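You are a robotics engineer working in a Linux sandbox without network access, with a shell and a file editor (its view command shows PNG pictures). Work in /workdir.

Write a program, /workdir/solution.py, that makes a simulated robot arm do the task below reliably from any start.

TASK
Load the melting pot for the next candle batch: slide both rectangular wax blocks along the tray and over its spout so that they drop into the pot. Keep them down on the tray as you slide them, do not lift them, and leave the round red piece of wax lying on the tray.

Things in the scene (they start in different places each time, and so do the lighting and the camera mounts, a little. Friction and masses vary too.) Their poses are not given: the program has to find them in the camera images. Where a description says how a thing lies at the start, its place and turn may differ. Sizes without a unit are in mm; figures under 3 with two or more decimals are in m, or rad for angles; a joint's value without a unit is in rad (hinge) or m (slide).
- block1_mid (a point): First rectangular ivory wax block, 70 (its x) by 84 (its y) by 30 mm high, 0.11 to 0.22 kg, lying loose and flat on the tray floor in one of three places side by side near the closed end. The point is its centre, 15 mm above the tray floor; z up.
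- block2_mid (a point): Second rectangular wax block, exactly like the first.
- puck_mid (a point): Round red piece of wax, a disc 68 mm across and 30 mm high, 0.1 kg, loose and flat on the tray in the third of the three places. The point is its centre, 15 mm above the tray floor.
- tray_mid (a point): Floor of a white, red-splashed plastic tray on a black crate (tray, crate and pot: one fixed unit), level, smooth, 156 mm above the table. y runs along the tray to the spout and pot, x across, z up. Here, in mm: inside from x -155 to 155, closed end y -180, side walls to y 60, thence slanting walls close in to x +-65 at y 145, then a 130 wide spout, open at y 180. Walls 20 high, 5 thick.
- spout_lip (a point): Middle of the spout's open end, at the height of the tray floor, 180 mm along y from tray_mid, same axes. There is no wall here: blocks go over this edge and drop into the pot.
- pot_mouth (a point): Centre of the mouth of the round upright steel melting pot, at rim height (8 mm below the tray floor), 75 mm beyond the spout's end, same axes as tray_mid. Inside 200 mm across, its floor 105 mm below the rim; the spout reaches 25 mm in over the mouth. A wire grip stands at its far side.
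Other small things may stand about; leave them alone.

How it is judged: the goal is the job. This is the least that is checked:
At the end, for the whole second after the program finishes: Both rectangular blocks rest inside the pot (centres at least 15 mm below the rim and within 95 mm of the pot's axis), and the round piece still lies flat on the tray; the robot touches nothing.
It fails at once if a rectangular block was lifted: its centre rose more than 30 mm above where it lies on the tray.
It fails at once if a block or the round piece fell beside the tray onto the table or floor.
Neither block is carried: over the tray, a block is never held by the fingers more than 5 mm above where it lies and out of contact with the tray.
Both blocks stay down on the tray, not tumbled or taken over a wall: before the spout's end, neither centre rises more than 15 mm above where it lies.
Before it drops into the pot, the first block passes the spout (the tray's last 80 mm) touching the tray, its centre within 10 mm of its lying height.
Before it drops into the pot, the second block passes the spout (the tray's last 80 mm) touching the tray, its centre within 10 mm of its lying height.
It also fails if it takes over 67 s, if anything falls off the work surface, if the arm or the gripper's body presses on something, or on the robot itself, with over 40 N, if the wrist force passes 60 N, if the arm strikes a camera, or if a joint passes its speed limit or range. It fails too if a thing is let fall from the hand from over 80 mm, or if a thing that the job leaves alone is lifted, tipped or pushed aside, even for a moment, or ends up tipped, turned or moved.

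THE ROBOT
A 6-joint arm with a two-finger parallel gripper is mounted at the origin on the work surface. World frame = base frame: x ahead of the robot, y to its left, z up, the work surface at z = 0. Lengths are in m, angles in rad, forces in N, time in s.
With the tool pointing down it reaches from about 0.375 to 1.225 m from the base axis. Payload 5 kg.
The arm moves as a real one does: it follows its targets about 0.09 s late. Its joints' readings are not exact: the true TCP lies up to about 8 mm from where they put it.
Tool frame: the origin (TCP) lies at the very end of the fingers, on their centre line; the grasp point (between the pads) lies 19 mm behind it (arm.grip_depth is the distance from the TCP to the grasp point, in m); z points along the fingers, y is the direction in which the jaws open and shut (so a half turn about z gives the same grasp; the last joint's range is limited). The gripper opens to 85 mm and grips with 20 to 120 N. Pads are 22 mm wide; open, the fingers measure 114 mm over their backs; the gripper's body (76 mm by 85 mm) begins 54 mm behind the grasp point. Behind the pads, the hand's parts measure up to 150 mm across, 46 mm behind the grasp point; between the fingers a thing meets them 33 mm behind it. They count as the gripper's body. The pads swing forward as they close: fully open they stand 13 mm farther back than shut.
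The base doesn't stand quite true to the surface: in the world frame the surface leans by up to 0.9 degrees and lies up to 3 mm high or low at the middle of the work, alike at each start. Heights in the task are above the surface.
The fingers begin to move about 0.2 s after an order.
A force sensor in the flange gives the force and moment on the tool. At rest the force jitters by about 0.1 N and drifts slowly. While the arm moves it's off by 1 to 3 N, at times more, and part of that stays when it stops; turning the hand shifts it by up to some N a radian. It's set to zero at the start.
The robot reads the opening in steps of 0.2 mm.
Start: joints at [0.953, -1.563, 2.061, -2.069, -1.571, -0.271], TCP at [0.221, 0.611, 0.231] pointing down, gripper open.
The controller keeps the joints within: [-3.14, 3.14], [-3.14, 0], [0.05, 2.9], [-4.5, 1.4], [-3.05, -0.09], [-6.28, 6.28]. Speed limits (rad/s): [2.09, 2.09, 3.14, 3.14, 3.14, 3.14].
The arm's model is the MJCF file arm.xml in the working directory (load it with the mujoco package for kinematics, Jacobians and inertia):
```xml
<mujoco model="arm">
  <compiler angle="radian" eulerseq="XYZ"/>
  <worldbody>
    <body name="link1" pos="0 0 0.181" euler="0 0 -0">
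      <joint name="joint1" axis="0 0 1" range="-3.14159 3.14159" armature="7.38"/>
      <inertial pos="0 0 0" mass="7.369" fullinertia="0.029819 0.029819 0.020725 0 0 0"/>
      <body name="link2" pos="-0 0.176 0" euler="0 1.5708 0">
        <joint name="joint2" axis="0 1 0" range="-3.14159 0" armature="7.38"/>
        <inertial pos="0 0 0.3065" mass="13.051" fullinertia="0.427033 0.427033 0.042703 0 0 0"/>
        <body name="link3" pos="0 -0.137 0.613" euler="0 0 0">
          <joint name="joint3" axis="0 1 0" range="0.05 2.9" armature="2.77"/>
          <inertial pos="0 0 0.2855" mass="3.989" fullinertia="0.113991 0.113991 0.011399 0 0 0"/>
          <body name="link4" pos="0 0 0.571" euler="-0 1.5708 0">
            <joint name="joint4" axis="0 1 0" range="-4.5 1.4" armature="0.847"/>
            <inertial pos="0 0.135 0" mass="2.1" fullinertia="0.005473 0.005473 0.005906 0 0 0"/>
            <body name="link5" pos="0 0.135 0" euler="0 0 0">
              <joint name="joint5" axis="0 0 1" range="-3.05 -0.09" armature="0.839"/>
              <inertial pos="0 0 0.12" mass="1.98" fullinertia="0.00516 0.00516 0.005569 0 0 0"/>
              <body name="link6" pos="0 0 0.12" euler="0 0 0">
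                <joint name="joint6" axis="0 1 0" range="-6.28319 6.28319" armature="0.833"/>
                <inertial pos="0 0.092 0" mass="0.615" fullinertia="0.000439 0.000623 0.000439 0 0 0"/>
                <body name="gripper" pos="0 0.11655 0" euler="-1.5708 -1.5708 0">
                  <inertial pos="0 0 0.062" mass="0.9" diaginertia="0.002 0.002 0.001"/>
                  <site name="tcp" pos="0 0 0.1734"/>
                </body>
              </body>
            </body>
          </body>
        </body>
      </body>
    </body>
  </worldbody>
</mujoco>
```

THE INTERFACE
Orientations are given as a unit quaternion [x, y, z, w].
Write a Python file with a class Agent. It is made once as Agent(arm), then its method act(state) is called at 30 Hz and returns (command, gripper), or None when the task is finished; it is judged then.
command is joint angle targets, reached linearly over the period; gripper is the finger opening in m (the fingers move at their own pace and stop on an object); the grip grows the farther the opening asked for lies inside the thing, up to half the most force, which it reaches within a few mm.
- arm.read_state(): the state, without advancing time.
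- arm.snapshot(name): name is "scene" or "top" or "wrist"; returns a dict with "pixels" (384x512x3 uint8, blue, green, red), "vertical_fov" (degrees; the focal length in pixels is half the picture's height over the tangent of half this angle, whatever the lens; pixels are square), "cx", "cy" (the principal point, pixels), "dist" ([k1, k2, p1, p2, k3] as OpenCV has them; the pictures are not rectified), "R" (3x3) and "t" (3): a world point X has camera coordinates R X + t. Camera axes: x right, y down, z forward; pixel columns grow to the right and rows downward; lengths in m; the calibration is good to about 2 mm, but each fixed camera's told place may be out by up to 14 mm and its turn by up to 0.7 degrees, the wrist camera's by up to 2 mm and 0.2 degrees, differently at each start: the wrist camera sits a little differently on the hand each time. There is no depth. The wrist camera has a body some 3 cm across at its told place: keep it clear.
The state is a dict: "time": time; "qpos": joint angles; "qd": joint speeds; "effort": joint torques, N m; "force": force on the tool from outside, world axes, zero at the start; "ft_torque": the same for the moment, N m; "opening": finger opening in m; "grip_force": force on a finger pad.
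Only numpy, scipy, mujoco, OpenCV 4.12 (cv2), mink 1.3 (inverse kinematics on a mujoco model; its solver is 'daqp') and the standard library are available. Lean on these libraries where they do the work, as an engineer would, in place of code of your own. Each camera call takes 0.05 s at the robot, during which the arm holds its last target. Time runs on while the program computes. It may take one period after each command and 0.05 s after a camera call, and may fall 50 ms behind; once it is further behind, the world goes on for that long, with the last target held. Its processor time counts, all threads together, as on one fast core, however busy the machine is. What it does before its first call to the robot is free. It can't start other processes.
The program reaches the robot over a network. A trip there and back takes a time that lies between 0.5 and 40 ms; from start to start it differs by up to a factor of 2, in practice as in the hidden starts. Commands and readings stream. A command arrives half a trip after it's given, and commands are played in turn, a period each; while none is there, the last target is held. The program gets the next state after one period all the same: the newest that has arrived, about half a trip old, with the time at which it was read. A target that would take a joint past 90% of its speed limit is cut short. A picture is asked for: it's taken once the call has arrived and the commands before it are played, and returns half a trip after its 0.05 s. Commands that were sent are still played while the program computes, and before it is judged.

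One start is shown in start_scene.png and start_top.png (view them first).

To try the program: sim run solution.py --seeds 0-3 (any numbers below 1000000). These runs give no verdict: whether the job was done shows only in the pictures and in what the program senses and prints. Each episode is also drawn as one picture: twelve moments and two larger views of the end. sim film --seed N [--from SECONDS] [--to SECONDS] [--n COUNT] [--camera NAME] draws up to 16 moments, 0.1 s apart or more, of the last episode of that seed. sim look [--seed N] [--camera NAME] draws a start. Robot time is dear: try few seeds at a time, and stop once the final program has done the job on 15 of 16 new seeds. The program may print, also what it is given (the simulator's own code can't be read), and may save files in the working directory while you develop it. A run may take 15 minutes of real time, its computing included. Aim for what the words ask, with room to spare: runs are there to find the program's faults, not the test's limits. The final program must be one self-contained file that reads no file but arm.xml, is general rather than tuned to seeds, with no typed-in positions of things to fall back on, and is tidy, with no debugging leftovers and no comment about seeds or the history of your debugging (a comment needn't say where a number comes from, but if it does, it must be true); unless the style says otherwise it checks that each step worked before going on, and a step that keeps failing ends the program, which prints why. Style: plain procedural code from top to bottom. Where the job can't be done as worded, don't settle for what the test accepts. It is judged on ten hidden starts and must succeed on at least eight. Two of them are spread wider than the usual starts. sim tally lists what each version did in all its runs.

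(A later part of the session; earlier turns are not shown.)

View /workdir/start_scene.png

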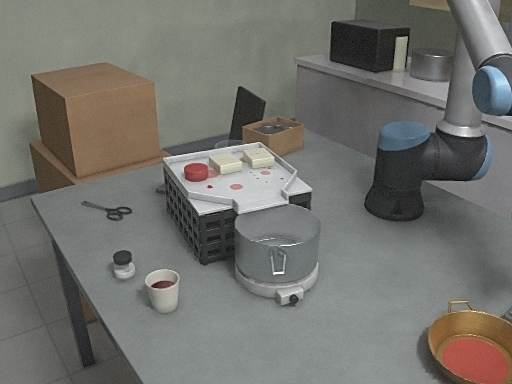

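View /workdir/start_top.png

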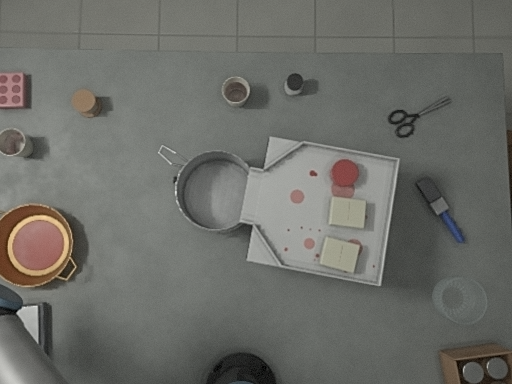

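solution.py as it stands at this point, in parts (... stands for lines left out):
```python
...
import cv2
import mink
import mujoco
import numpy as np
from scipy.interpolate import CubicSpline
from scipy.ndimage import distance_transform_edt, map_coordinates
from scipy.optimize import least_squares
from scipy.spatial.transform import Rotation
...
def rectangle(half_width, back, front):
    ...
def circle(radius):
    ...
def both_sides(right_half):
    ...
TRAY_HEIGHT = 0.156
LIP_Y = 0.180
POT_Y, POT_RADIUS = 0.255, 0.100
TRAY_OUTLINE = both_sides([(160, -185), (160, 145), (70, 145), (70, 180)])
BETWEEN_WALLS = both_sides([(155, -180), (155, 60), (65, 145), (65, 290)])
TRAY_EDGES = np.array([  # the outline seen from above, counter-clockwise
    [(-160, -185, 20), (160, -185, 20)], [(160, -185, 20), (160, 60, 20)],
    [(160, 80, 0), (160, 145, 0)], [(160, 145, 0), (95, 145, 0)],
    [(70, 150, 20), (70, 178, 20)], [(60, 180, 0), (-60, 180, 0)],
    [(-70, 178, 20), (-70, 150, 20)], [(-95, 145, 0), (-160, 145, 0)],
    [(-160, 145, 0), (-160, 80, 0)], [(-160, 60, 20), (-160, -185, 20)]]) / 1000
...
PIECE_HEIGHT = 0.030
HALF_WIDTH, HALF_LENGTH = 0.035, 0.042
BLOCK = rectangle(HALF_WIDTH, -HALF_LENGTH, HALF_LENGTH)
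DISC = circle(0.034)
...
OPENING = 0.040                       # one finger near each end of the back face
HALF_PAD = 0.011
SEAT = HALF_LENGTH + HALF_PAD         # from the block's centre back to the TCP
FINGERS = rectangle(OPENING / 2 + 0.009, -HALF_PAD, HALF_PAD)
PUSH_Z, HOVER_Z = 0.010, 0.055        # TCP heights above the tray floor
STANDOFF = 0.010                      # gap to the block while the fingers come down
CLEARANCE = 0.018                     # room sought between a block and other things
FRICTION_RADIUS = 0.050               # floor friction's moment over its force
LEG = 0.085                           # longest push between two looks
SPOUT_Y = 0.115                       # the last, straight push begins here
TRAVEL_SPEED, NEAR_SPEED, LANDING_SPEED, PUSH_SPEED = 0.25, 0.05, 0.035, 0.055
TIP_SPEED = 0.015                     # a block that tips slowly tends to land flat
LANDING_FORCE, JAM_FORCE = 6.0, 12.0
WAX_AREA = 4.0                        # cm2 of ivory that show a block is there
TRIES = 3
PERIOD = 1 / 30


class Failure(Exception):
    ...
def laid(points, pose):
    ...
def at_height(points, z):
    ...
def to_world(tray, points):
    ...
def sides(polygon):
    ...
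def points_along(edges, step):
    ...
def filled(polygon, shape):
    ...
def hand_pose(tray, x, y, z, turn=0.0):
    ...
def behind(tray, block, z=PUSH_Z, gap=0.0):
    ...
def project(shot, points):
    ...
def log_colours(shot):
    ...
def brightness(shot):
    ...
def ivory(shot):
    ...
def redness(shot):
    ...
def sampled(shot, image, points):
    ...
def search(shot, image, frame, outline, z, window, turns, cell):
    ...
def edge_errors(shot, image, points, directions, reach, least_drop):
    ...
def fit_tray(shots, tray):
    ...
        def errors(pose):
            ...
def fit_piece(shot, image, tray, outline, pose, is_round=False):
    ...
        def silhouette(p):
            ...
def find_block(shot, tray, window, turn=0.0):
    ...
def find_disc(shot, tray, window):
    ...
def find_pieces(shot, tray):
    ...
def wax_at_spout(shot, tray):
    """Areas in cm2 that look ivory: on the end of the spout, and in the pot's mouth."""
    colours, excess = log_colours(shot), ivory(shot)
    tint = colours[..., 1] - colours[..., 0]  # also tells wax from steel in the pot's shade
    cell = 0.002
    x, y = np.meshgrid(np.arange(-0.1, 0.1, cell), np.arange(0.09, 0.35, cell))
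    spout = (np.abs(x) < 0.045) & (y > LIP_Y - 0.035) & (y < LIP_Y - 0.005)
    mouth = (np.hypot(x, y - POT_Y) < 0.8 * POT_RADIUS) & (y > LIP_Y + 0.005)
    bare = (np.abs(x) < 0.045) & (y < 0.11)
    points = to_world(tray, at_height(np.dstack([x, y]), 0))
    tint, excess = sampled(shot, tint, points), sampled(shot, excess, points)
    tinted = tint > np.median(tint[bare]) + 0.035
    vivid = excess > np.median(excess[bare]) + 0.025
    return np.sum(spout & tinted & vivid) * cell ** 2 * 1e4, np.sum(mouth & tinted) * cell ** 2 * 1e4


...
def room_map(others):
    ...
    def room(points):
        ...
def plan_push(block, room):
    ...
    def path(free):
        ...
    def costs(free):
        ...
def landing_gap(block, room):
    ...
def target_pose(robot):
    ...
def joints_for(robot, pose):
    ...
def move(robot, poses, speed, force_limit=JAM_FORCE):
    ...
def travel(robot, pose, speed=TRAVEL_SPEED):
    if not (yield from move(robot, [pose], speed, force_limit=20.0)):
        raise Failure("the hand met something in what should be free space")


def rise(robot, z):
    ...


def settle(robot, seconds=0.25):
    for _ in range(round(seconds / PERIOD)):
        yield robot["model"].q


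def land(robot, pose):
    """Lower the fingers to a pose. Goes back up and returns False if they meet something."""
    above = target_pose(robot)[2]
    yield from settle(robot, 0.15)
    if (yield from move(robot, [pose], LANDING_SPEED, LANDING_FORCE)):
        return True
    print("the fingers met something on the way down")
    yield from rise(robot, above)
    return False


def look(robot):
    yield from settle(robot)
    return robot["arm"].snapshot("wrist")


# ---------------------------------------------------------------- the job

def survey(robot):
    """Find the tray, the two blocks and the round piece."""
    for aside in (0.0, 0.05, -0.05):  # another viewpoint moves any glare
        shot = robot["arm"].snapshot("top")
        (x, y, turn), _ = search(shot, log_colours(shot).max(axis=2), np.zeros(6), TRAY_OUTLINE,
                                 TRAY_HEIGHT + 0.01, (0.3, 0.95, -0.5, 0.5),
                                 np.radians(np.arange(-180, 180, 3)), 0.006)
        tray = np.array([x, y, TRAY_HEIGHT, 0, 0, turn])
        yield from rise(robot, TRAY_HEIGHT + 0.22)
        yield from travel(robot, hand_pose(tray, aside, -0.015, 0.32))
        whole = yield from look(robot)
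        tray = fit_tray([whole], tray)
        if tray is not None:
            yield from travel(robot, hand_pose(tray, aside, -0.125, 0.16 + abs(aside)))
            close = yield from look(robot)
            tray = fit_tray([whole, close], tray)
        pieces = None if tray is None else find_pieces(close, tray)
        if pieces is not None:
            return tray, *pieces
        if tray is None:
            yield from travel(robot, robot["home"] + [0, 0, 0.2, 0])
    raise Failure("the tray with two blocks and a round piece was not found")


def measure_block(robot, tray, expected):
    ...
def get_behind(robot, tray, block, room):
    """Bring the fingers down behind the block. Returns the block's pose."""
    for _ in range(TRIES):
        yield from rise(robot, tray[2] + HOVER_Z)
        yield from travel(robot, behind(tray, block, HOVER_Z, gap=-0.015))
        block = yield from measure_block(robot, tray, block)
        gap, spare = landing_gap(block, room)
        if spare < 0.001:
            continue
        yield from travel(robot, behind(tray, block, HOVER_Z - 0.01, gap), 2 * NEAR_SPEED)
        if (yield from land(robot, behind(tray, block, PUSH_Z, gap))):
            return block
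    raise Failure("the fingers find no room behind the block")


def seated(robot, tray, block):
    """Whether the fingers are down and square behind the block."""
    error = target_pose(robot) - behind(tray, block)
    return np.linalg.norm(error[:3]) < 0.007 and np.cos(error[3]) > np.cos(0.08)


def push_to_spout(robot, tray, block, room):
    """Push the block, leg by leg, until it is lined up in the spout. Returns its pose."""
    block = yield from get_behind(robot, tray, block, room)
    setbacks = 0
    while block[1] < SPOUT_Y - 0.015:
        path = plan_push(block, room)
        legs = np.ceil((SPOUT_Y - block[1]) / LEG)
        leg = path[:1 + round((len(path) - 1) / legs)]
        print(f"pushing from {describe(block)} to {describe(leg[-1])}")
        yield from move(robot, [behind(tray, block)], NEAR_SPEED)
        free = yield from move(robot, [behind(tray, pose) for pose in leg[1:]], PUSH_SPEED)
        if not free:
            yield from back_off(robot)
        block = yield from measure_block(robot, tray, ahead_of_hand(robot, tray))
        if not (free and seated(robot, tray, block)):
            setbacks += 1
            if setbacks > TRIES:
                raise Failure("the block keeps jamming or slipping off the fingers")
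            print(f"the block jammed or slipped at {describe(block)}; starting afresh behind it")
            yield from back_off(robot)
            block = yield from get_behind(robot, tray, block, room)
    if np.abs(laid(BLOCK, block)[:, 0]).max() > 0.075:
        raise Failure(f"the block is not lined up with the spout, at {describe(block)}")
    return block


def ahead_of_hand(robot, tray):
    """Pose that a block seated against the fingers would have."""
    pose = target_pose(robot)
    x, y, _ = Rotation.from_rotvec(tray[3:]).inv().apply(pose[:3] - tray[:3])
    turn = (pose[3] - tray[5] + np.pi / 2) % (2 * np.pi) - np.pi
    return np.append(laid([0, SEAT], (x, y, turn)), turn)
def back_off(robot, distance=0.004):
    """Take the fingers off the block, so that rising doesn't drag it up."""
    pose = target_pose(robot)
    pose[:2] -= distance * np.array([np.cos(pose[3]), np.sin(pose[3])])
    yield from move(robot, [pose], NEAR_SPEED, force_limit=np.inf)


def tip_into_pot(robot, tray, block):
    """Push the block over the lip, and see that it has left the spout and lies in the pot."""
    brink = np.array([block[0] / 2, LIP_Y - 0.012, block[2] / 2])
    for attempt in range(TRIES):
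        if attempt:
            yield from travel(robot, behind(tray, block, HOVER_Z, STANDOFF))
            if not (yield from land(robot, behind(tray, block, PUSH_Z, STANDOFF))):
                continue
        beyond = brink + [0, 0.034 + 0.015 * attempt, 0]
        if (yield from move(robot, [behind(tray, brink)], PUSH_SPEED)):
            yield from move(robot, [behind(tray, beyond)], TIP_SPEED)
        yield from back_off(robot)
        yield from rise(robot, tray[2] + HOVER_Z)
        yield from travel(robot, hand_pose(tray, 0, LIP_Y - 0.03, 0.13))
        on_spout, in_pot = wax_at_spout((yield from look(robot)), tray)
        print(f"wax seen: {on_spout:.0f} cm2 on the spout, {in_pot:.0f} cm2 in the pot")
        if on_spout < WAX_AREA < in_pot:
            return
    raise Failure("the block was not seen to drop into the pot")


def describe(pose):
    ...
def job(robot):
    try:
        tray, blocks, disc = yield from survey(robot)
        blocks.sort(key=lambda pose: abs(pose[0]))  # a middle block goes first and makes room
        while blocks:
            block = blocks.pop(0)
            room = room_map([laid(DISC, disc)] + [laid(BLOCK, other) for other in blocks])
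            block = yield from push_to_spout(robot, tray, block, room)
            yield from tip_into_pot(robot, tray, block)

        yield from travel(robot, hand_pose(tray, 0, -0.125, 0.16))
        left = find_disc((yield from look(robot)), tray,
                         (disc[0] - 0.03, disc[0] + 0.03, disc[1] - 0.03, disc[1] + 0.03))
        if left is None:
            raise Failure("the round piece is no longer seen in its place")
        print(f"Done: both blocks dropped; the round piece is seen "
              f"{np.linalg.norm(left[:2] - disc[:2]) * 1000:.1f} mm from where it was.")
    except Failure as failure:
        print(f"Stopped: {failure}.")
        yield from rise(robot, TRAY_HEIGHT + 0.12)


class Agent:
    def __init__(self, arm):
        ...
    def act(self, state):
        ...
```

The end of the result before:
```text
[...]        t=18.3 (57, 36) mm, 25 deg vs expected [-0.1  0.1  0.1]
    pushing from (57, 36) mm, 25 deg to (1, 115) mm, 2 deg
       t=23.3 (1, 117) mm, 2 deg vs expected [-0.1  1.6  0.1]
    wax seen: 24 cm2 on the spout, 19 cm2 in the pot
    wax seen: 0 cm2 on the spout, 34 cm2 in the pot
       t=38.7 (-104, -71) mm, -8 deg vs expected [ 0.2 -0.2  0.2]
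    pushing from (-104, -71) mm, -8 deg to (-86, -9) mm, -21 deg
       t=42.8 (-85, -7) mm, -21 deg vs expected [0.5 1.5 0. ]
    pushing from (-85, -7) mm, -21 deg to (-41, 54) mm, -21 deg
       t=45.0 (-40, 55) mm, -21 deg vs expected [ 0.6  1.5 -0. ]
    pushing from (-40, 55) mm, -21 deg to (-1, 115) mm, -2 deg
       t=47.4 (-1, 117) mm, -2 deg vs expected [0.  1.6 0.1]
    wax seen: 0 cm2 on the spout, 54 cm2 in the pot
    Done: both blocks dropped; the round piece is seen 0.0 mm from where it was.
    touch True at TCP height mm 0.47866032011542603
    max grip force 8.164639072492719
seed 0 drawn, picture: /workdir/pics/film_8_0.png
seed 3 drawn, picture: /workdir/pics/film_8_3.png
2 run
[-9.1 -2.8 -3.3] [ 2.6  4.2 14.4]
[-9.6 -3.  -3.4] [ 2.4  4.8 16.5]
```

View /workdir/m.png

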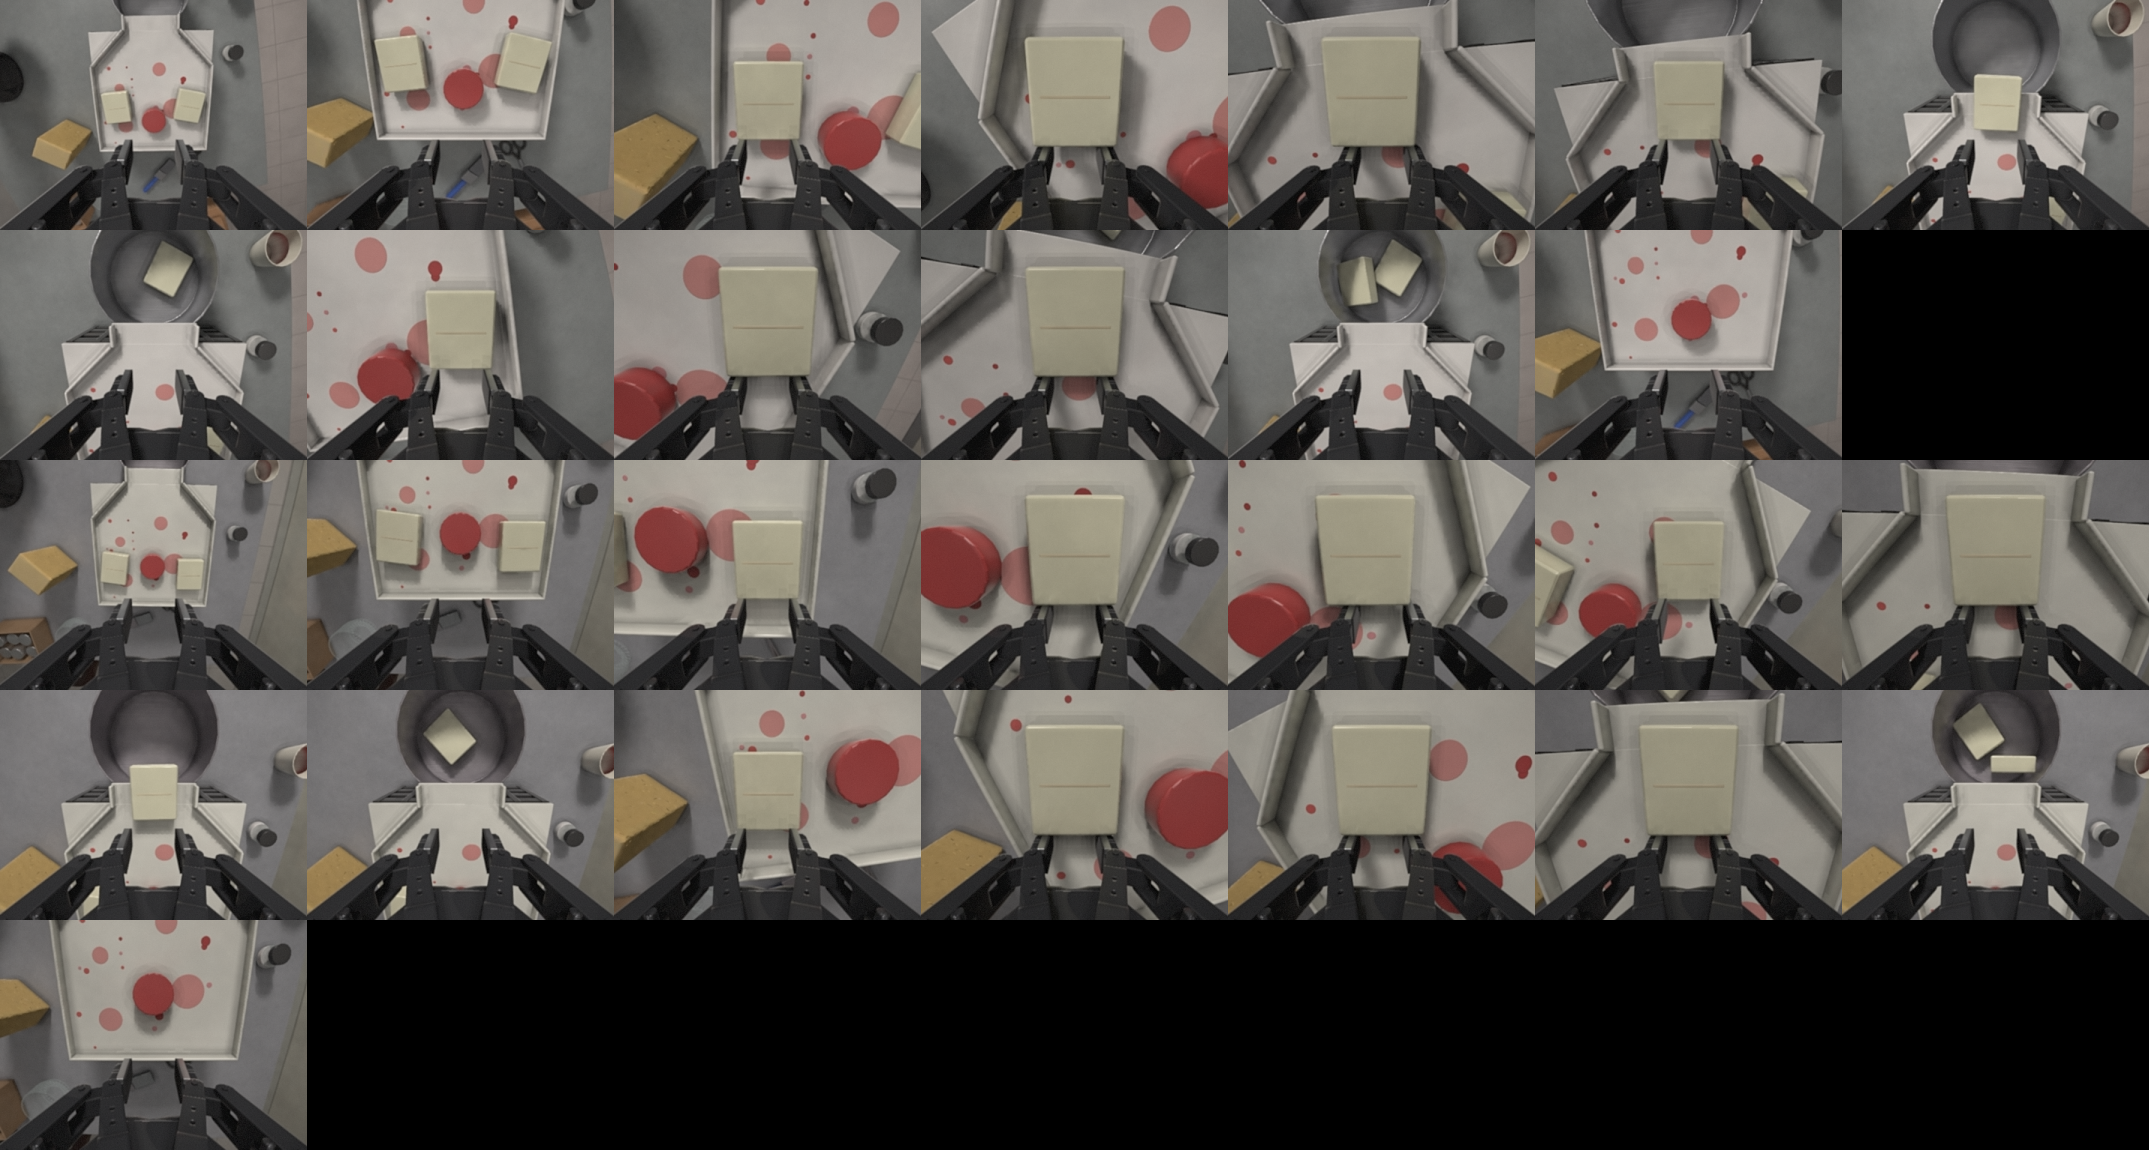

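```bash
cd /workdir; python - <<'E'
import pickle,glob,numpy as np
for f in sorted(glob.glob('data/r_*'))[-2:]:
    d=pickle.load(open(f,'rb'));print('end',d['log'][-1]['time'],[round(x['time'],1) for x in d['log'] if np.linalg.norm(x['force'])>6.5])
s=open('solution.py').read()
def rep(a,b):
    global s
    assert s.count(a)==1,a
    s=s.replace(a,b)
rep('def land(robot, pose):','def land(robot, pose, speed=LANDING_SPEED):')
rep('[pose], LANDING_SPEED, LANDING_FORCE','[pose], speed, LANDING_FORCE')
rep('''        if (yield from land(robot, behind(tray, block, PUSH_Z, gap))):''','''        speed = LANDING_SPEED if spare > 0.004 else LANDING_SPEED / 3
        if (yield from land(robot, behind(tray, block, PUSH_Z, gap), speed)):''')
rep('''        if spare < 0.001:
            continue
''','''        if spare <= 0:
            continue
''')
rep('''    return np.sum(spout & tinted & vivid) * cell ** 2 * 1e4, np.sum(mouth & tinted) * cell ** 2 * 1e4''','''    cell_area = (100 * cell) ** 2
    return np.sum(spout & tinted & vivid) * cell_area, np.sum(mouth & tinted) * cell_area''')
rep('''LANDING_FORCE, JAM_FORCE = 6.0, 12.0''','''LANDING_FORCE, JAM_FORCE, BUMP_FORCE = 6.0, 12.0, 20.0''')
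rep('force_limit=20.0','BUMP_FORCE')
# order helpers before their use
def cut(name,nxt):
    global s
    a=s.index('def '+name);b=s.index('def '+nxt,a);t=s[a:b];s=s[:a]+s[b:];return t
t=cut('back_off','tip_into_pot');rep('def look(robot):',t+'def look(robot):')
t=cut('ahead_of_hand','tip_into_pot');rep('def seated(',t+'def seated(')
t=cut('describe','job');rep('def survey(',t+'def survey(')
rep('''        if tray is None:
            yield from travel(robot, robot["home"] + [0, 0, 0.2, 0])''','''        if tray is None:  # leave the top camera's view before asking it again
            yield from travel(robot, robot["home"] + [0, 0, 0.2, 0])''')
rep('''        print(f"pushing from {describe(block)} to {describe(leg[-1])}")\n''','')
rep('''            block = blocks.pop(0)
''','''            block = blocks.pop(0)
            print(f"sliding the block at {describe(block)}")
''')
open('solution.py','w').write(s)
E
sed -n '/-- motion/,$p' solution.py; awk 'length>100' solution.py; python -m pyflakes solution.py 2>&1 | head
```

```text
end 58.1667 [57.2, 57.3, 57.3, 57.3]
end 59.55 [58.6, 58.6, 58.7, 58.7]
# ---------------------------------------------------------------- motion
# These steps are generators that yield one joint target per period. `robot` holds the
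# arm, the newest state, and the kinematic model standing at the last target.

def target_pose(robot):
    frame = robot["model"].get_transform_frame_to_world("tcp", "site")
    axes = frame.rotation().as_matrix()
    return np.append(frame.translation(), np.arctan2(axes[1, 0], axes[0, 0]))


def joints_for(robot, pose):
    turn = mink.SO3.from_z_radians(pose[3]) @ mink.SO3.from_x_radians(np.pi)
    robot["task"].set_target(mink.SE3.from_rotation_and_translation(turn, pose[:3]))
    for _ in range(2):
        step = mink.solve_ik(robot["model"], [robot["task"]], 1.0, "daqp", damping=1e-6)
        robot["model"].integrate_inplace(step, 1.0)
    return robot["model"].q


def move(robot, poses, speed, force_limit=JAM_FORCE):
    """Move smoothly through hand poses. Stops and returns False if the hand meets a force."""
    poses = np.vstack([target_pose(robot), poses])
    poses[:, 3] = np.unwrap(poses[:, 3])
    steps = np.linalg.norm(np.diff(poses, axis=0) * [1, 1, 1, 0.12], axis=1)
    distances = np.r_[0, np.cumsum(steps + 1e-6)]
    curve = CubicSpline(distances, poses, bc_type="natural")
    ramp = round((0.15 + 1.5 * speed) / PERIOD)
    cruise = int(distances[-1] / speed / PERIOD) + 1
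    progress = np.cumsum(np.convolve(np.ones(cruise), np.hanning(ramp + 2)[1:-1]))
    unloaded = robot["state"]["force"]
    for distance in distances[-1] * progress / progress[-1]:
        yield joints_for(robot, curve(distance))
        if np.linalg.norm(robot["state"]["force"] - unloaded) > force_limit:
            return False
    return True


def travel(robot, pose, speed=TRAVEL_SPEED):
    if not (yield from move(robot, [pose], speed, BUMP_FORCE)):
        raise Failure("the hand met something in what should be free space")


def rise(robot, z):
    pose = target_pose(robot)
    pose[2] = max(pose[2], z)
    yield from move(robot, [pose], 0.6 * TRAVEL_SPEED, force_limit=np.inf)


def settle(robot, seconds=0.25):
    for _ in range(round(seconds / PERIOD)):
        yield robot["model"].q


def land(robot, pose, speed=LANDING_SPEED):
    """Lower the fingers to a pose. Goes back up and returns False if they meet something."""
    above = target_pose(robot)[2]
    yield from settle(robot, 0.15)
    if (yield from move(robot, [pose], speed, LANDING_FORCE)):
        return True
    print("the fingers met something on the way down")
    yield from rise(robot, above)
    return False


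def back_off(robot, distance=0.004):
    """Take the fingers off the block, so that rising doesn't drag it up."""
    pose = target_pose(robot)
    pose[:2] -= distance * np.array([np.cos(pose[3]), np.sin(pose[3])])
    yield from move(robot, [pose], NEAR_SPEED, force_limit=np.inf)


def look(robot):
    yield from settle(robot)
    return robot["arm"].snapshot("wrist")


# ---------------------------------------------------------------- the job

def describe(pose):
    return f"({pose[0] * 1000:.0f}, {pose[1] * 1000:.0f}) mm, {np.degrees(pose[2]):.0f} deg"


def survey(robot):
    """Find the tray, the two blocks and the round piece."""
    for aside in (0.0, 0.05, -0.05):  # another viewpoint moves any glare
        shot = robot["arm"].snapshot("top")
        (x, y, turn), _ = search(shot, log_colours(shot).max(axis=2), np.zeros(6), TRAY_OUTLINE,
                                 TRAY_HEIGHT + 0.01, (0.3, 0.95, -0.5, 0.5),
                                 np.radians(np.arange(-180, 180, 3)), 0.006)
        tray = np.array([x, y, TRAY_HEIGHT, 0, 0, turn])
        yield from rise(robot, TRAY_HEIGHT + 0.22)
        yield from travel(robot, hand_pose(tray, aside, -0.015, 0.32))
        whole = yield from look(robot)
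        tray = fit_tray([whole], tray)
        if tray is not None:
            yield from travel(robot, hand_pose(tray, aside, -0.125, 0.16 + abs(aside)))
            close = yield from look(robot)
            tray = fit_tray([whole, close], tray)
        pieces = None if tray is None else find_pieces(close, tray)
        if pieces is not None:
            return tray, *pieces
        if tray is None:  # leave the top camera's view before asking it again
            yield from travel(robot, robot["home"] + [0, 0, 0.2, 0])
    raise Failure("the tray with two blocks and a round piece was not found")


def measure_block(robot, tray, expected):
    """Measure a block that lies near the expected pose, from higher up if need be."""
    window = (expected[0] - 0.03, expected[0] + 0.03, expected[1] - 0.04, expected[1] + 0.03)
    for attempt in range(TRIES):
        if attempt:
            yield from rise(robot, tray[2] + 0.07 * attempt)
        block = find_block((yield from look(robot)), tray, window, expected[2])
        if block is not None:
            return block
    raise Failure("lost sight of the block")


def get_behind(robot, tray, block, room):
    """Bring the fingers down behind the block. Returns the block's pose."""
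    for _ in range(TRIES):
        yield from rise(robot, tray[2] + HOVER_Z)
        yield from travel(robot, behind(tray, block, HOVER_Z, gap=-0.015))
        block = yield from measure_block(robot, tray, block)
        gap, spare = landing_gap(block, room)
        if spare <= 0:
            continue
        yield from travel(robot, behind(tray, block, HOVER_Z - 0.01, gap), 2 * NEAR_SPEED)
        speed = LANDING_SPEED if spare > 0.004 else LANDING_SPEED / 3
        if (yield from land(robot, behind(tray, block, PUSH_Z, gap), speed)):
            return block
    raise Failure("the fingers find no room behind the block")


def ahead_of_hand(robot, tray):
    """Pose that a block seated against the fingers would have."""
    pose = target_pose(robot)
    x, y, _ = Rotation.from_rotvec(tray[3:]).inv().apply(pose[:3] - tray[:3])
    turn = (pose[3] - tray[5] + np.pi / 2) % (2 * np.pi) - np.pi
    return np.append(laid([0, SEAT], (x, y, turn)), turn)


def seated(robot, tray, block):
    """Whether the fingers are down and square behind the block."""
    error = target_pose(robot) - behind(tray, block)
    return np.linalg.norm(error[:3]) < 0.007 and np.cos(error[3]) > np.cos(0.08)


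def push_to_spout(robot, tray, block, room):
    """Push the block, leg by leg, until it is lined up in the spout. Returns its pose."""
    block = yield from get_behind(robot, tray, block, room)
    setbacks = 0
    while block[1] < SPOUT_Y - 0.015:
        path = plan_push(block, room)
        legs = np.ceil((SPOUT_Y - block[1]) / LEG)
        leg = path[:1 + round((len(path) - 1) / legs)]
        yield from move(robot, [behind(tray, block)], NEAR_SPEED)
        free = yield from move(robot, [behind(tray, pose) for pose in leg[1:]], PUSH_SPEED)
        if not free:
            yield from back_off(robot)
        block = yield from measure_block(robot, tray, ahead_of_hand(robot, tray))
        if not (free and seated(robot, tray, block)):
            setbacks += 1
            if setbacks > TRIES:
                raise Failure("the block keeps jamming or slipping off the fingers")
            print(f"the block jammed or slipped at {describe(block)}; starting afresh behind it")
            yield from back_off(robot)
            block = yield from get_behind(robot, tray, block, room)
    if np.abs(laid(BLOCK, block)[:, 0]).max() > 0.075:
        raise Failure(f"the block is not lined up with the spout, at {describe(block)}")
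    return block


def tip_into_pot(robot, tray, block):
    """Push the block over the lip, and see that it has left the spout and lies in the pot."""
    brink = np.array([block[0] / 2, LIP_Y - 0.012, block[2] / 2])
    for attempt in range(TRIES):
        if attempt:
            yield from travel(robot, behind(tray, block, HOVER_Z, STANDOFF))
            if not (yield from land(robot, behind(tray, block, PUSH_Z, STANDOFF))):
                continue
        beyond = brink + [0, 0.034 + 0.015 * attempt, 0]
        if (yield from move(robot, [behind(tray, brink)], PUSH_SPEED)):
            yield from move(robot, [behind(tray, beyond)], TIP_SPEED)
        yield from back_off(robot)
        yield from rise(robot, tray[2] + HOVER_Z)
        yield from travel(robot, hand_pose(tray, 0, LIP_Y - 0.03, 0.13))
        on_spout, in_pot = wax_at_spout((yield from look(robot)), tray)
        print(f"wax seen: {on_spout:.0f} cm2 on the spout, {in_pot:.0f} cm2 in the pot")
        if on_spout < WAX_AREA < in_pot:
            return
    raise Failure("the block was not seen to drop into the pot")


def job(robot):
    try:
        tray, blocks, disc = yield from survey(robot)
        blocks.sort(key=lambda pose: abs(pose[0]))  # a middle block goes first and makes room
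        while blocks:
            block = blocks.pop(0)
            print(f"sliding the block at {describe(block)}")
            room = room_map([laid(DISC, disc)] + [laid(BLOCK, other) for other in blocks])
            block = yield from push_to_spout(robot, tray, block, room)
            yield from tip_into_pot(robot, tray, block)

        yield from travel(robot, hand_pose(tray, 0, -0.125, 0.16))
        left = find_disc((yield from look(robot)), tray,
                         (disc[0] - 0.03, disc[0] + 0.03, disc[1] - 0.03, disc[1] + 0.03))
        if left is None:
            raise Failure("the round piece is no longer seen in its place")
        print(f"Done: both blocks dropped; the round piece is seen "
              f"{np.linalg.norm(left[:2] - disc[:2]) * 1000:.1f} mm from where it was.")
    except Failure as failure:
        print(f"Stopped: {failure}.")
        yield from rise(robot, TRAY_HEIGHT + 0.12)


class Agent:
    def __init__(self, arm):
        model = mink.Configuration(mujoco.MjModel.from_xml_path("arm.xml"))
        task = mink.FrameTask("tcp", "site", position_cost=1.0, orientation_cost=0.5)
        self.robot = {"arm": arm, "model": model, "task": task, "state": arm.read_state()}
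        model.update(self.robot["state"]["qpos"])
        self.robot["home"] = target_pose(self.robot)
        self.steps = job(self.robot)

    def act(self, state):
        self.robot["state"] = state
        joints = next(self.steps, None)
        return None if joints is None else (joints, OPENING)
```

```bash
cd /workdir; cat > dev/ends.py <<'E'
import sys,glob,cv2,numpy as np,os
ims=[]
for s in range(int(sys.argv[1]),int(sys.argv[2])+1):
    f=max(glob.glob(f'pics/film_*_{s}.png'),key=os.path.getmtime);im=cv2.imread(f)
    e=np.hstack([cv2.resize(im[450:675,900:1200],(600,450)),im[675:,600:]]);cv2.putText(e,str(s),(10,60),0,1.2,(0,255,255),2);ims.append(cv2.resize(e,None,fx=.8,fy=.8,interpolation=cv2.INTER_AREA))
ims+=[ims[0]*0]*(len(ims)%2)
cv2.imwrite('m.png',np.vstack([np.hstack(ims[i:i+2]) for i in range(0,len(ims),2)]))
E
sim run solution.py --seeds 100-105 | grep -v drawn; python dev/ends.py 100 105
```

View /workdir/m.png

```text
seed 100: ran (43.23 s, 0.18 s of it while the program computed)
  peaks (forces smoothed over 0.04 s; joint_speed as a share of its limit): {'wrist_N': 1.22, 'joint_speed': 0.27}
  printed:
    sliding the block at (1, -64) mm, 10 deg
    wax seen: 0 cm2 on the spout, 38 cm2 in the pot
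    sliding the block at (102, -82) mm, -5 deg
    wax seen: 0 cm2 on the spout, 62 cm2 in the pot
    Done: both blocks dropped; the round piece is seen 0.2 mm from where it was.
seed 101: ran (42.18 s, 0.2 s of it while the program computed)
  peaks (forces smoothed over 0.04 s; joint_speed as a share of its limit): {'wrist_N': 1.23, 'joint_speed': 0.27}
  printed:
    sliding the block at (-1, -89) mm, -3 deg
    wax seen: 0 cm2 on the spout, 39 cm2 in the pot
    sliding the block at (-103, -49) mm, 4 deg
    wax seen: 0 cm2 on the spout, 60 cm2 in the pot
    Done: both blocks dropped; the round piece is seen 0.3 mm from where it was.
seed 102: ran (42.71 s, 0.17 s of it while the program computed)
  peaks (forces smoothed over 0.04 s; joint_speed as a share of its limit): {'wrist_N': 1.23, 'joint_speed': 0.31}
  printed:
    sliding the block at (2, -66) mm, 2 deg
    wax seen: 0 cm2 on the spout, 37 cm2 in the pot
    sliding the block at (-99, -69) mm, -3 deg
    wax seen: 0 cm2 on the spout, 60 cm2 in the pot
    Done: both blocks dropped; the round piece is seen 0.1 mm from where it was.
seed 103: ran (42.23 s, 0.18 s of it while the program computed)
  peaks (forces smoothed over 0.04 s; joint_speed as a share of its limit): {'wrist_N': 1.22, 'joint_speed': 0.31}
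  printed:
    sliding the block at (-1, -47) mm, 6 deg
    wax seen: 0 cm2 on the spout, 41 cm2 in the pot
    sliding the block at (-97, -86) mm, 4 deg
    wax seen: 0 cm2 on the spout, 78 cm2 in the pot
    Done: both blocks dropped; the round piece is seen 0.2 mm from where it was.
seed 104: ran (41.43 s, 0.18 s of it while the program computed)
  peaks (forces smoothed over 0.04 s; joint_speed as a share of its limit): {'wrist_N': 1.53, 'joint_speed': 0.27}
  printed:
    sliding the block at (2, -54) mm, -2 deg
    wax seen: 0 cm2 on the spout, 38 cm2 in the pot
    sliding the block at (-102, -57) mm, 1 deg
    wax seen: 0 cm2 on the spout, 72 cm2 in the pot
    Done: both blocks dropped; the round piece is seen 0.2 mm from where it was.
seed 105: ran (42.93 s, 0.17 s of it while the program computed)
  peaks (forces smoothed over 0.04 s; joint_speed as a share of its limit): {'wrist_N': 1.21, 'joint_speed': 0.24}
  printed:
    sliding the block at (-3, -79) mm, 1 deg
    wax seen: 0 cm2 on the spout, 37 cm2 in the pot
    sliding the block at (101, -78) mm, 6 deg
    wax seen: 0 cm2 on the spout, 73 cm2 in the pot
    Done: both blocks dropped; the round piece is seen 0.2 mm from where it was.
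6 run
```

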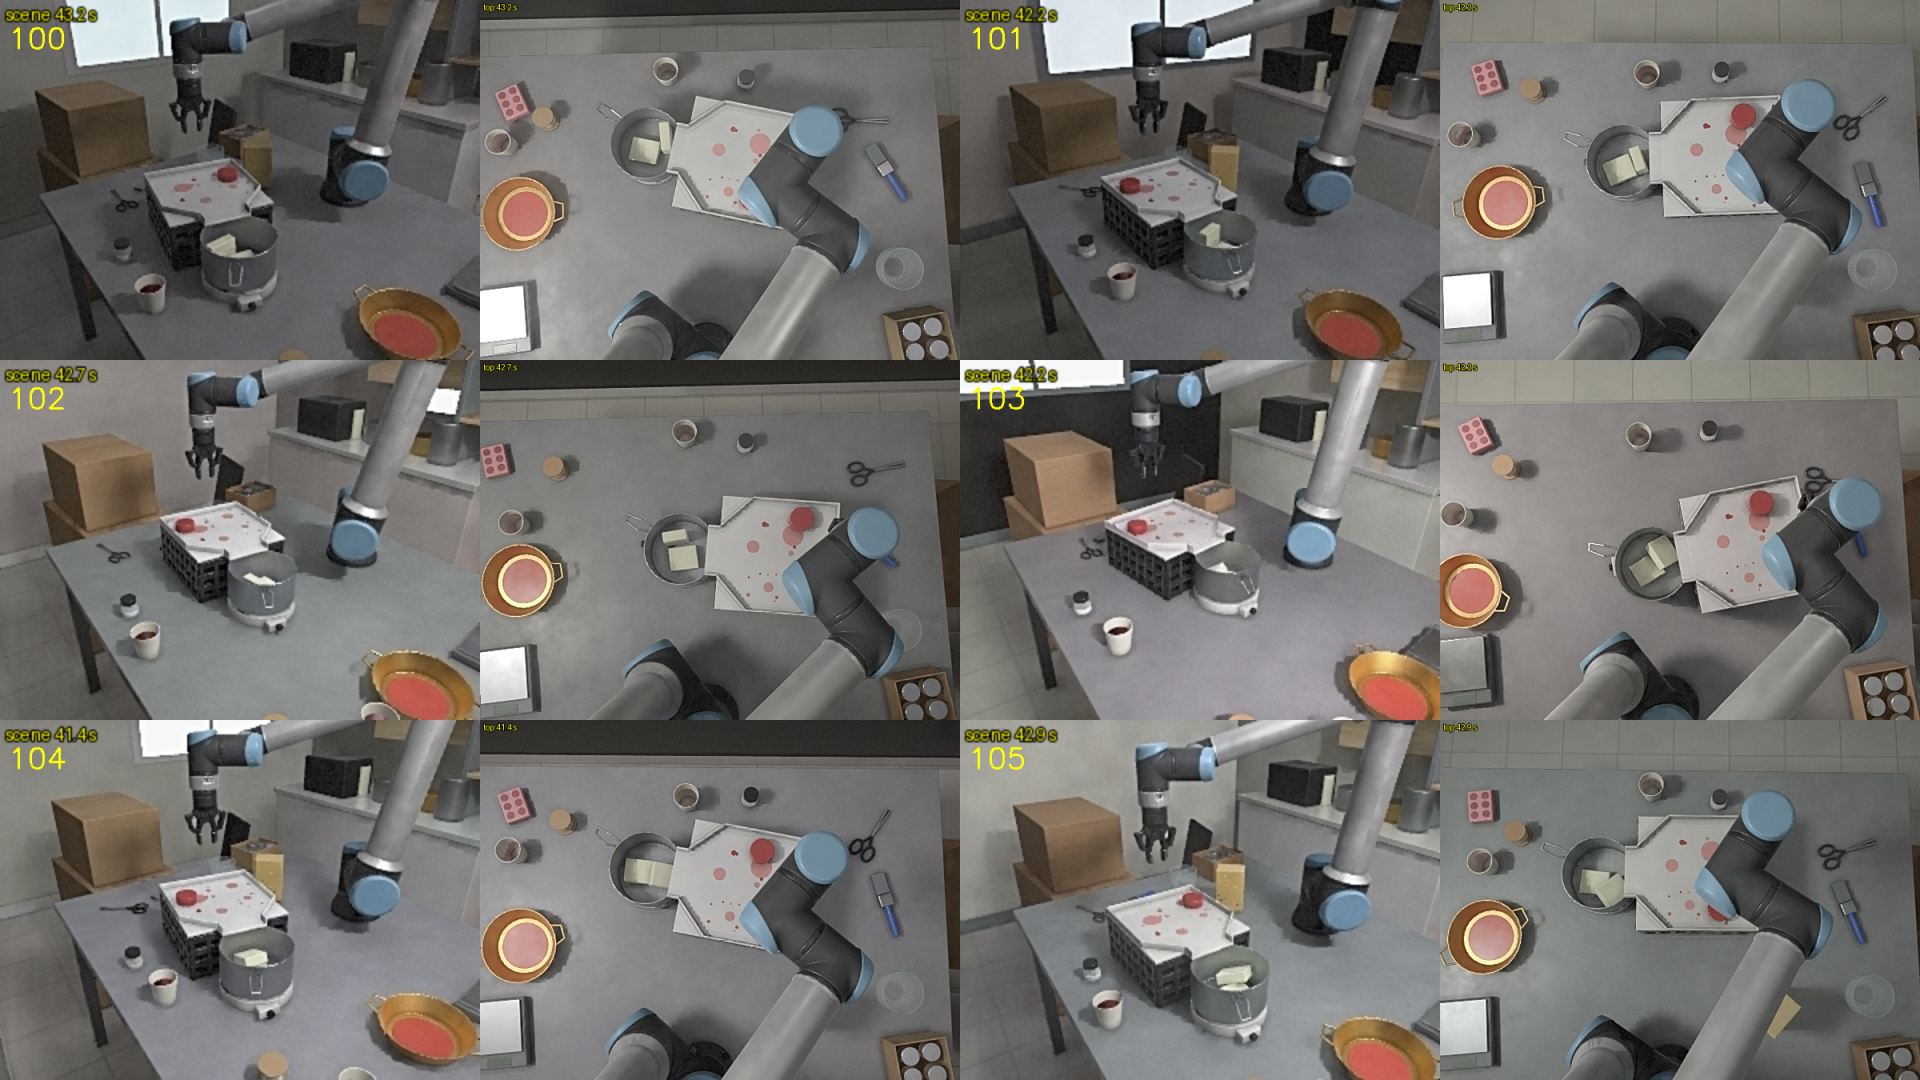

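```bash
cd /workdir; sim run solution.py --seeds 106-115 | grep -v -e drawn -e printed; python dev/ends.py 106 115; sim tally
```

View /workdir/m.png

```text
seed 106: ran (43.07 s, 0.17 s of it while the program computed)
  peaks (forces smoothed over 0.04 s; joint_speed as a share of its limit): {'wrist_N': 1.22, 'joint_speed': 0.27}
    sliding the block at (4, -84) mm, -10 deg
    wax seen: 0 cm2 on the spout, 36 cm2 in the pot
    sliding the block at (-96, -84) mm, -7 deg
    wax seen: 0 cm2 on the spout, 57 cm2 in the pot
    Done: both blocks dropped; the round piece is seen 0.1 mm from where it was.
seed 107: ran (43.21 s, 0.19 s of it while the program computed)
  peaks (forces smoothed over 0.04 s; joint_speed as a share of its limit): {'wrist_N': 1.21, 'joint_speed': 0.29}
    sliding the block at (-5, -86) mm, 11 deg
    wax seen: 0 cm2 on the spout, 36 cm2 in the pot
    sliding the block at (-100, -88) mm, -6 deg
    wax seen: 0 cm2 on the spout, 76 cm2 in the pot
    Done: both blocks dropped; the round piece is seen 0.1 mm from where it was.
seed 108: ran (44.94 s, 0.19 s of it while the program computed)
  peaks (forces smoothed over 0.04 s; joint_speed as a share of its limit): {'wrist_N': 1.22, 'joint_speed': 0.3}
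    sliding the block at (100, -63) mm, 2 deg
    wax seen: 0 cm2 on the spout, 39 cm2 in the pot
    sliding the block at (-103, -87) mm, 9 deg
    wax seen: 0 cm2 on the spout, 79 cm2 in the pot
    Done: both blocks dropped; the round piece is seen 0.1 mm from where it was.
seed 109: ran (42.13 s, 0.19 s of it while the program computed)
  peaks (forces smoothed over 0.04 s; joint_speed as a share of its limit): {'wrist_N': 1.53, 'joint_speed': 0.27}
    sliding the block at (1, -81) mm, 0 deg
    wax seen: 0 cm2 on the spout, 36 cm2 in the pot
    sliding the block at (100, -46) mm, 1 deg
    wax seen: 0 cm2 on the spout, 73 cm2 in the pot
    Done: both blocks dropped; the round piece is seen 0.2 mm from where it was.
seed 110: ran (42.74 s, 0.17 s of it while the program computed)
  peaks (forces smoothed over 0.04 s; joint_speed as a share of its limit): {'wrist_N': 1.22, 'joint_speed': 0.29}
    sliding the block at (-4, -62) mm, -5 deg
    wax seen: 0 cm2 on the spout, 39 cm2 in the pot
    sliding the block at (96, -70) mm, 5 deg
    wax seen: 0 cm2 on the spout, 61 cm2 in the pot
    Done: both blocks dropped; the round piece is seen 0.1 mm from where it was.
seed 111: ran (43.43 s, 0.17 s of it while the program computed)
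  peaks (forces smoothed over 0.04 s; joint_speed as a share of its limit): {'wrist_N': 1.22, 'joint_speed': 0.3}
    sliding the block at (-5, -72) mm, 11 deg
    wax seen: 0 cm2 on the spout, 38 cm2 in the pot
    sliding the block at (-98, -86) mm, 5 deg
    wax seen: 0 cm2 on the spout, 64 cm2 in the pot
    Done: both blocks dropped; the round piece is seen 0.2 mm from where it was.
seed 112: ran (41.86 s, 0.2 s of it while the program computed)
  peaks (forces smoothed over 0.04 s; joint_speed as a share of its limit): {'wrist_N': 1.27, 'joint_speed': 0.26}
    sliding the block at (4, -55) mm, 8 deg
    wax seen: 0 cm2 on the spout, 37 cm2 in the pot
    sliding the block at (-104, -68) mm, -5 deg
    wax seen: 0 cm2 on the spout, 60 cm2 in the pot
    Done: both blocks dropped; the round piece is seen 0.1 mm from where it was.
seed 113: ran (41.98 s, 0.19 s of it while the program computed)
  peaks (forces smoothed over 0.04 s; joint_speed as a share of its limit): {'wrist_N': 1.41, 'joint_speed': 0.28}
    sliding the block at (-3, -84) mm, 3 deg
    wax seen: 0 cm2 on the spout, 37 cm2 in the pot
    sliding the block at (-101, -46) mm, -7 deg
    wax seen: 0 cm2 on the spout, 62 cm2 in the pot
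    Done: both blocks dropped; the round piece is seen 0.2 mm from where it was.
seed 114: ran (43.74 s, 0.17 s of it while the program computed)
  peaks (forces smoothed over 0.04 s; joint_speed as a share of its limit): {'wrist_N': 1.22, 'joint_speed': 0.31}
    sliding the block at (-0, -83) mm, -11 deg
    wax seen: 0 cm2 on the spout, 39 cm2 in the pot
    sliding the block at (-100, -62) mm, 0 deg
    wax seen: 0 cm2 on the spout, 60 cm2 in the pot
    Done: both blocks dropped; the round piece is seen 0.1 mm from where it was.
seed 115: ran (43.25 s, 0.16 s of it while the program computed)
  peaks (forces smoothed over 0.04 s; joint_speed as a share of its limit): {'wrist_N': 1.22, 'joint_speed': 0.27}
    sliding the block at (-1, -85) mm, -2 deg
    wax seen: 0 cm2 on the spout, 37 cm2 in the pot
    sliding the block at (98, -71) mm, -7 deg
    wax seen: 0 cm2 on the spout, 75 cm2 in the pot
    Done: both blocks dropped; the round piece is seen 0.1 mm from where it was.
10 run
version 1, dev/probe0.py: 1 runs, on seeds 1; peak wrist force 0 N, highest fall 0 mm, largest shift of a thing to be left alone 0 mm
version 2, dev/probe1.py: 3 runs, on seeds 0-2; peak wrist force 2 N, highest fall 0 mm, largest shift of a thing to be left alone 1 mm
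version 3, dev/logged.py: 2 runs, on seeds 1-2; peak wrist force 1 N, highest fall 40 mm, largest shift of a thing to be left alone 0 mm
version 4, dev/fault.py: 2 runs, on seeds 0,3; peak wrist force 17 N, highest fall 40 mm, largest shift of a thing to be left alone 1 mm
version 5, solution.py as it stands: 16 runs, on seeds 100-115; peak wrist force 2 N, highest fall 44 mm, largest shift of a thing to be left alone 1 mm
```

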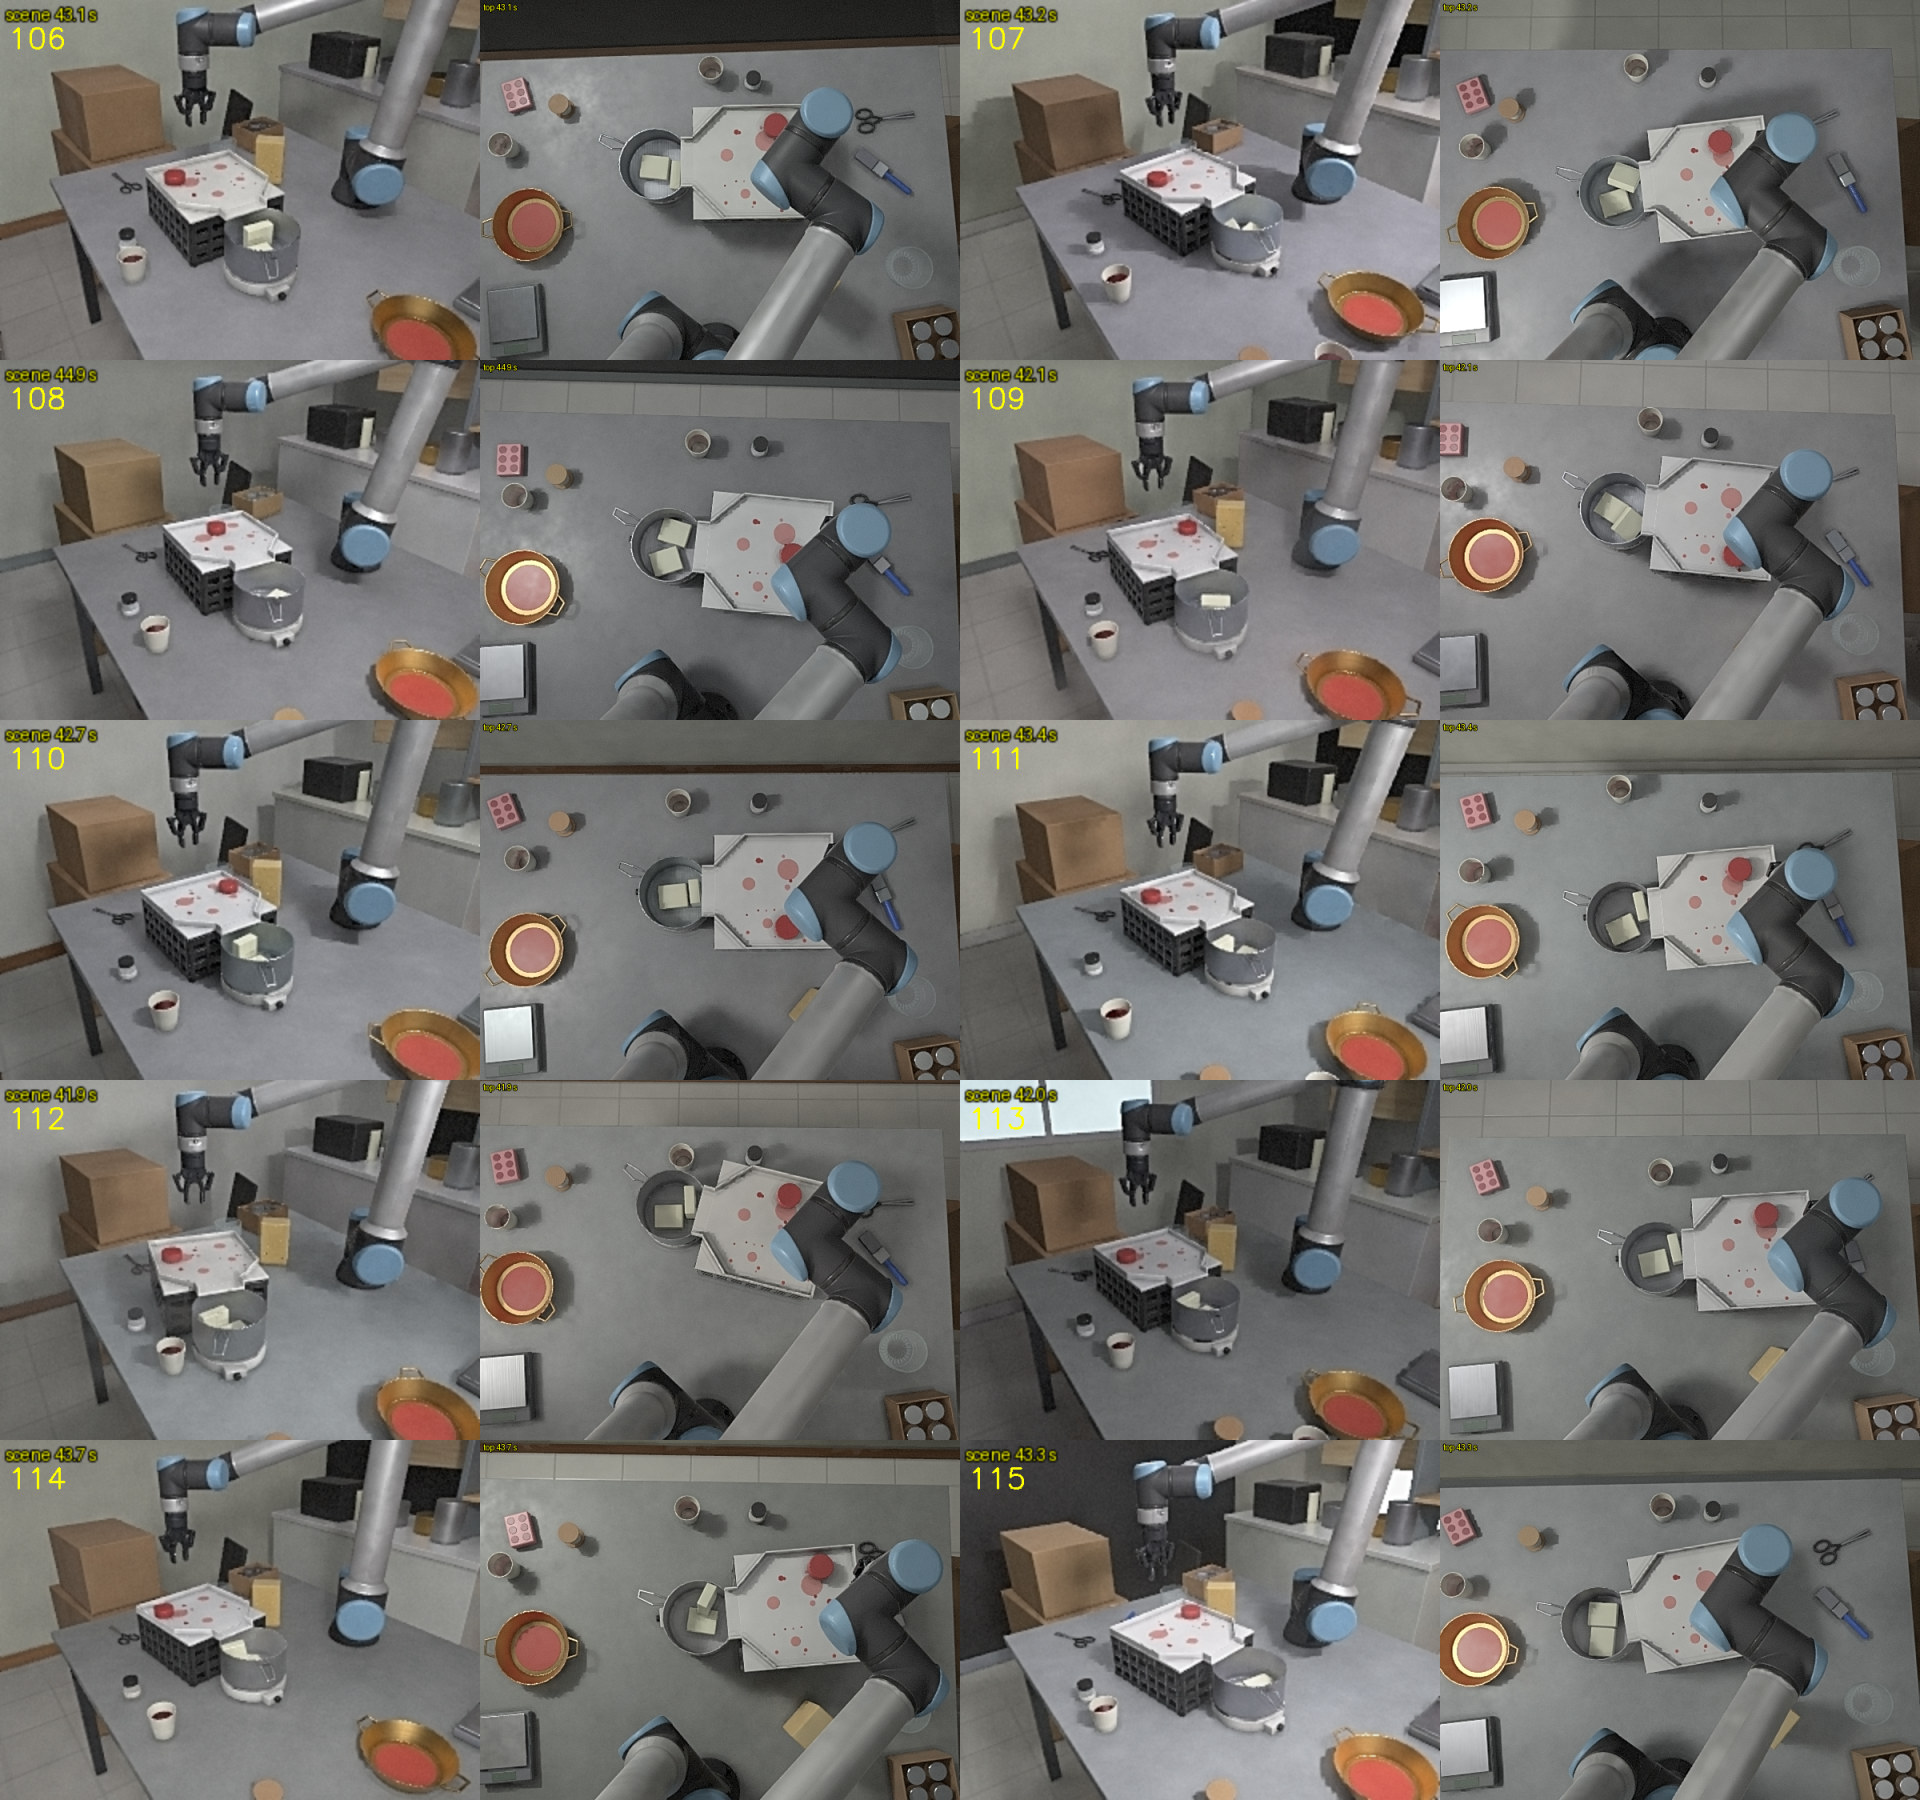

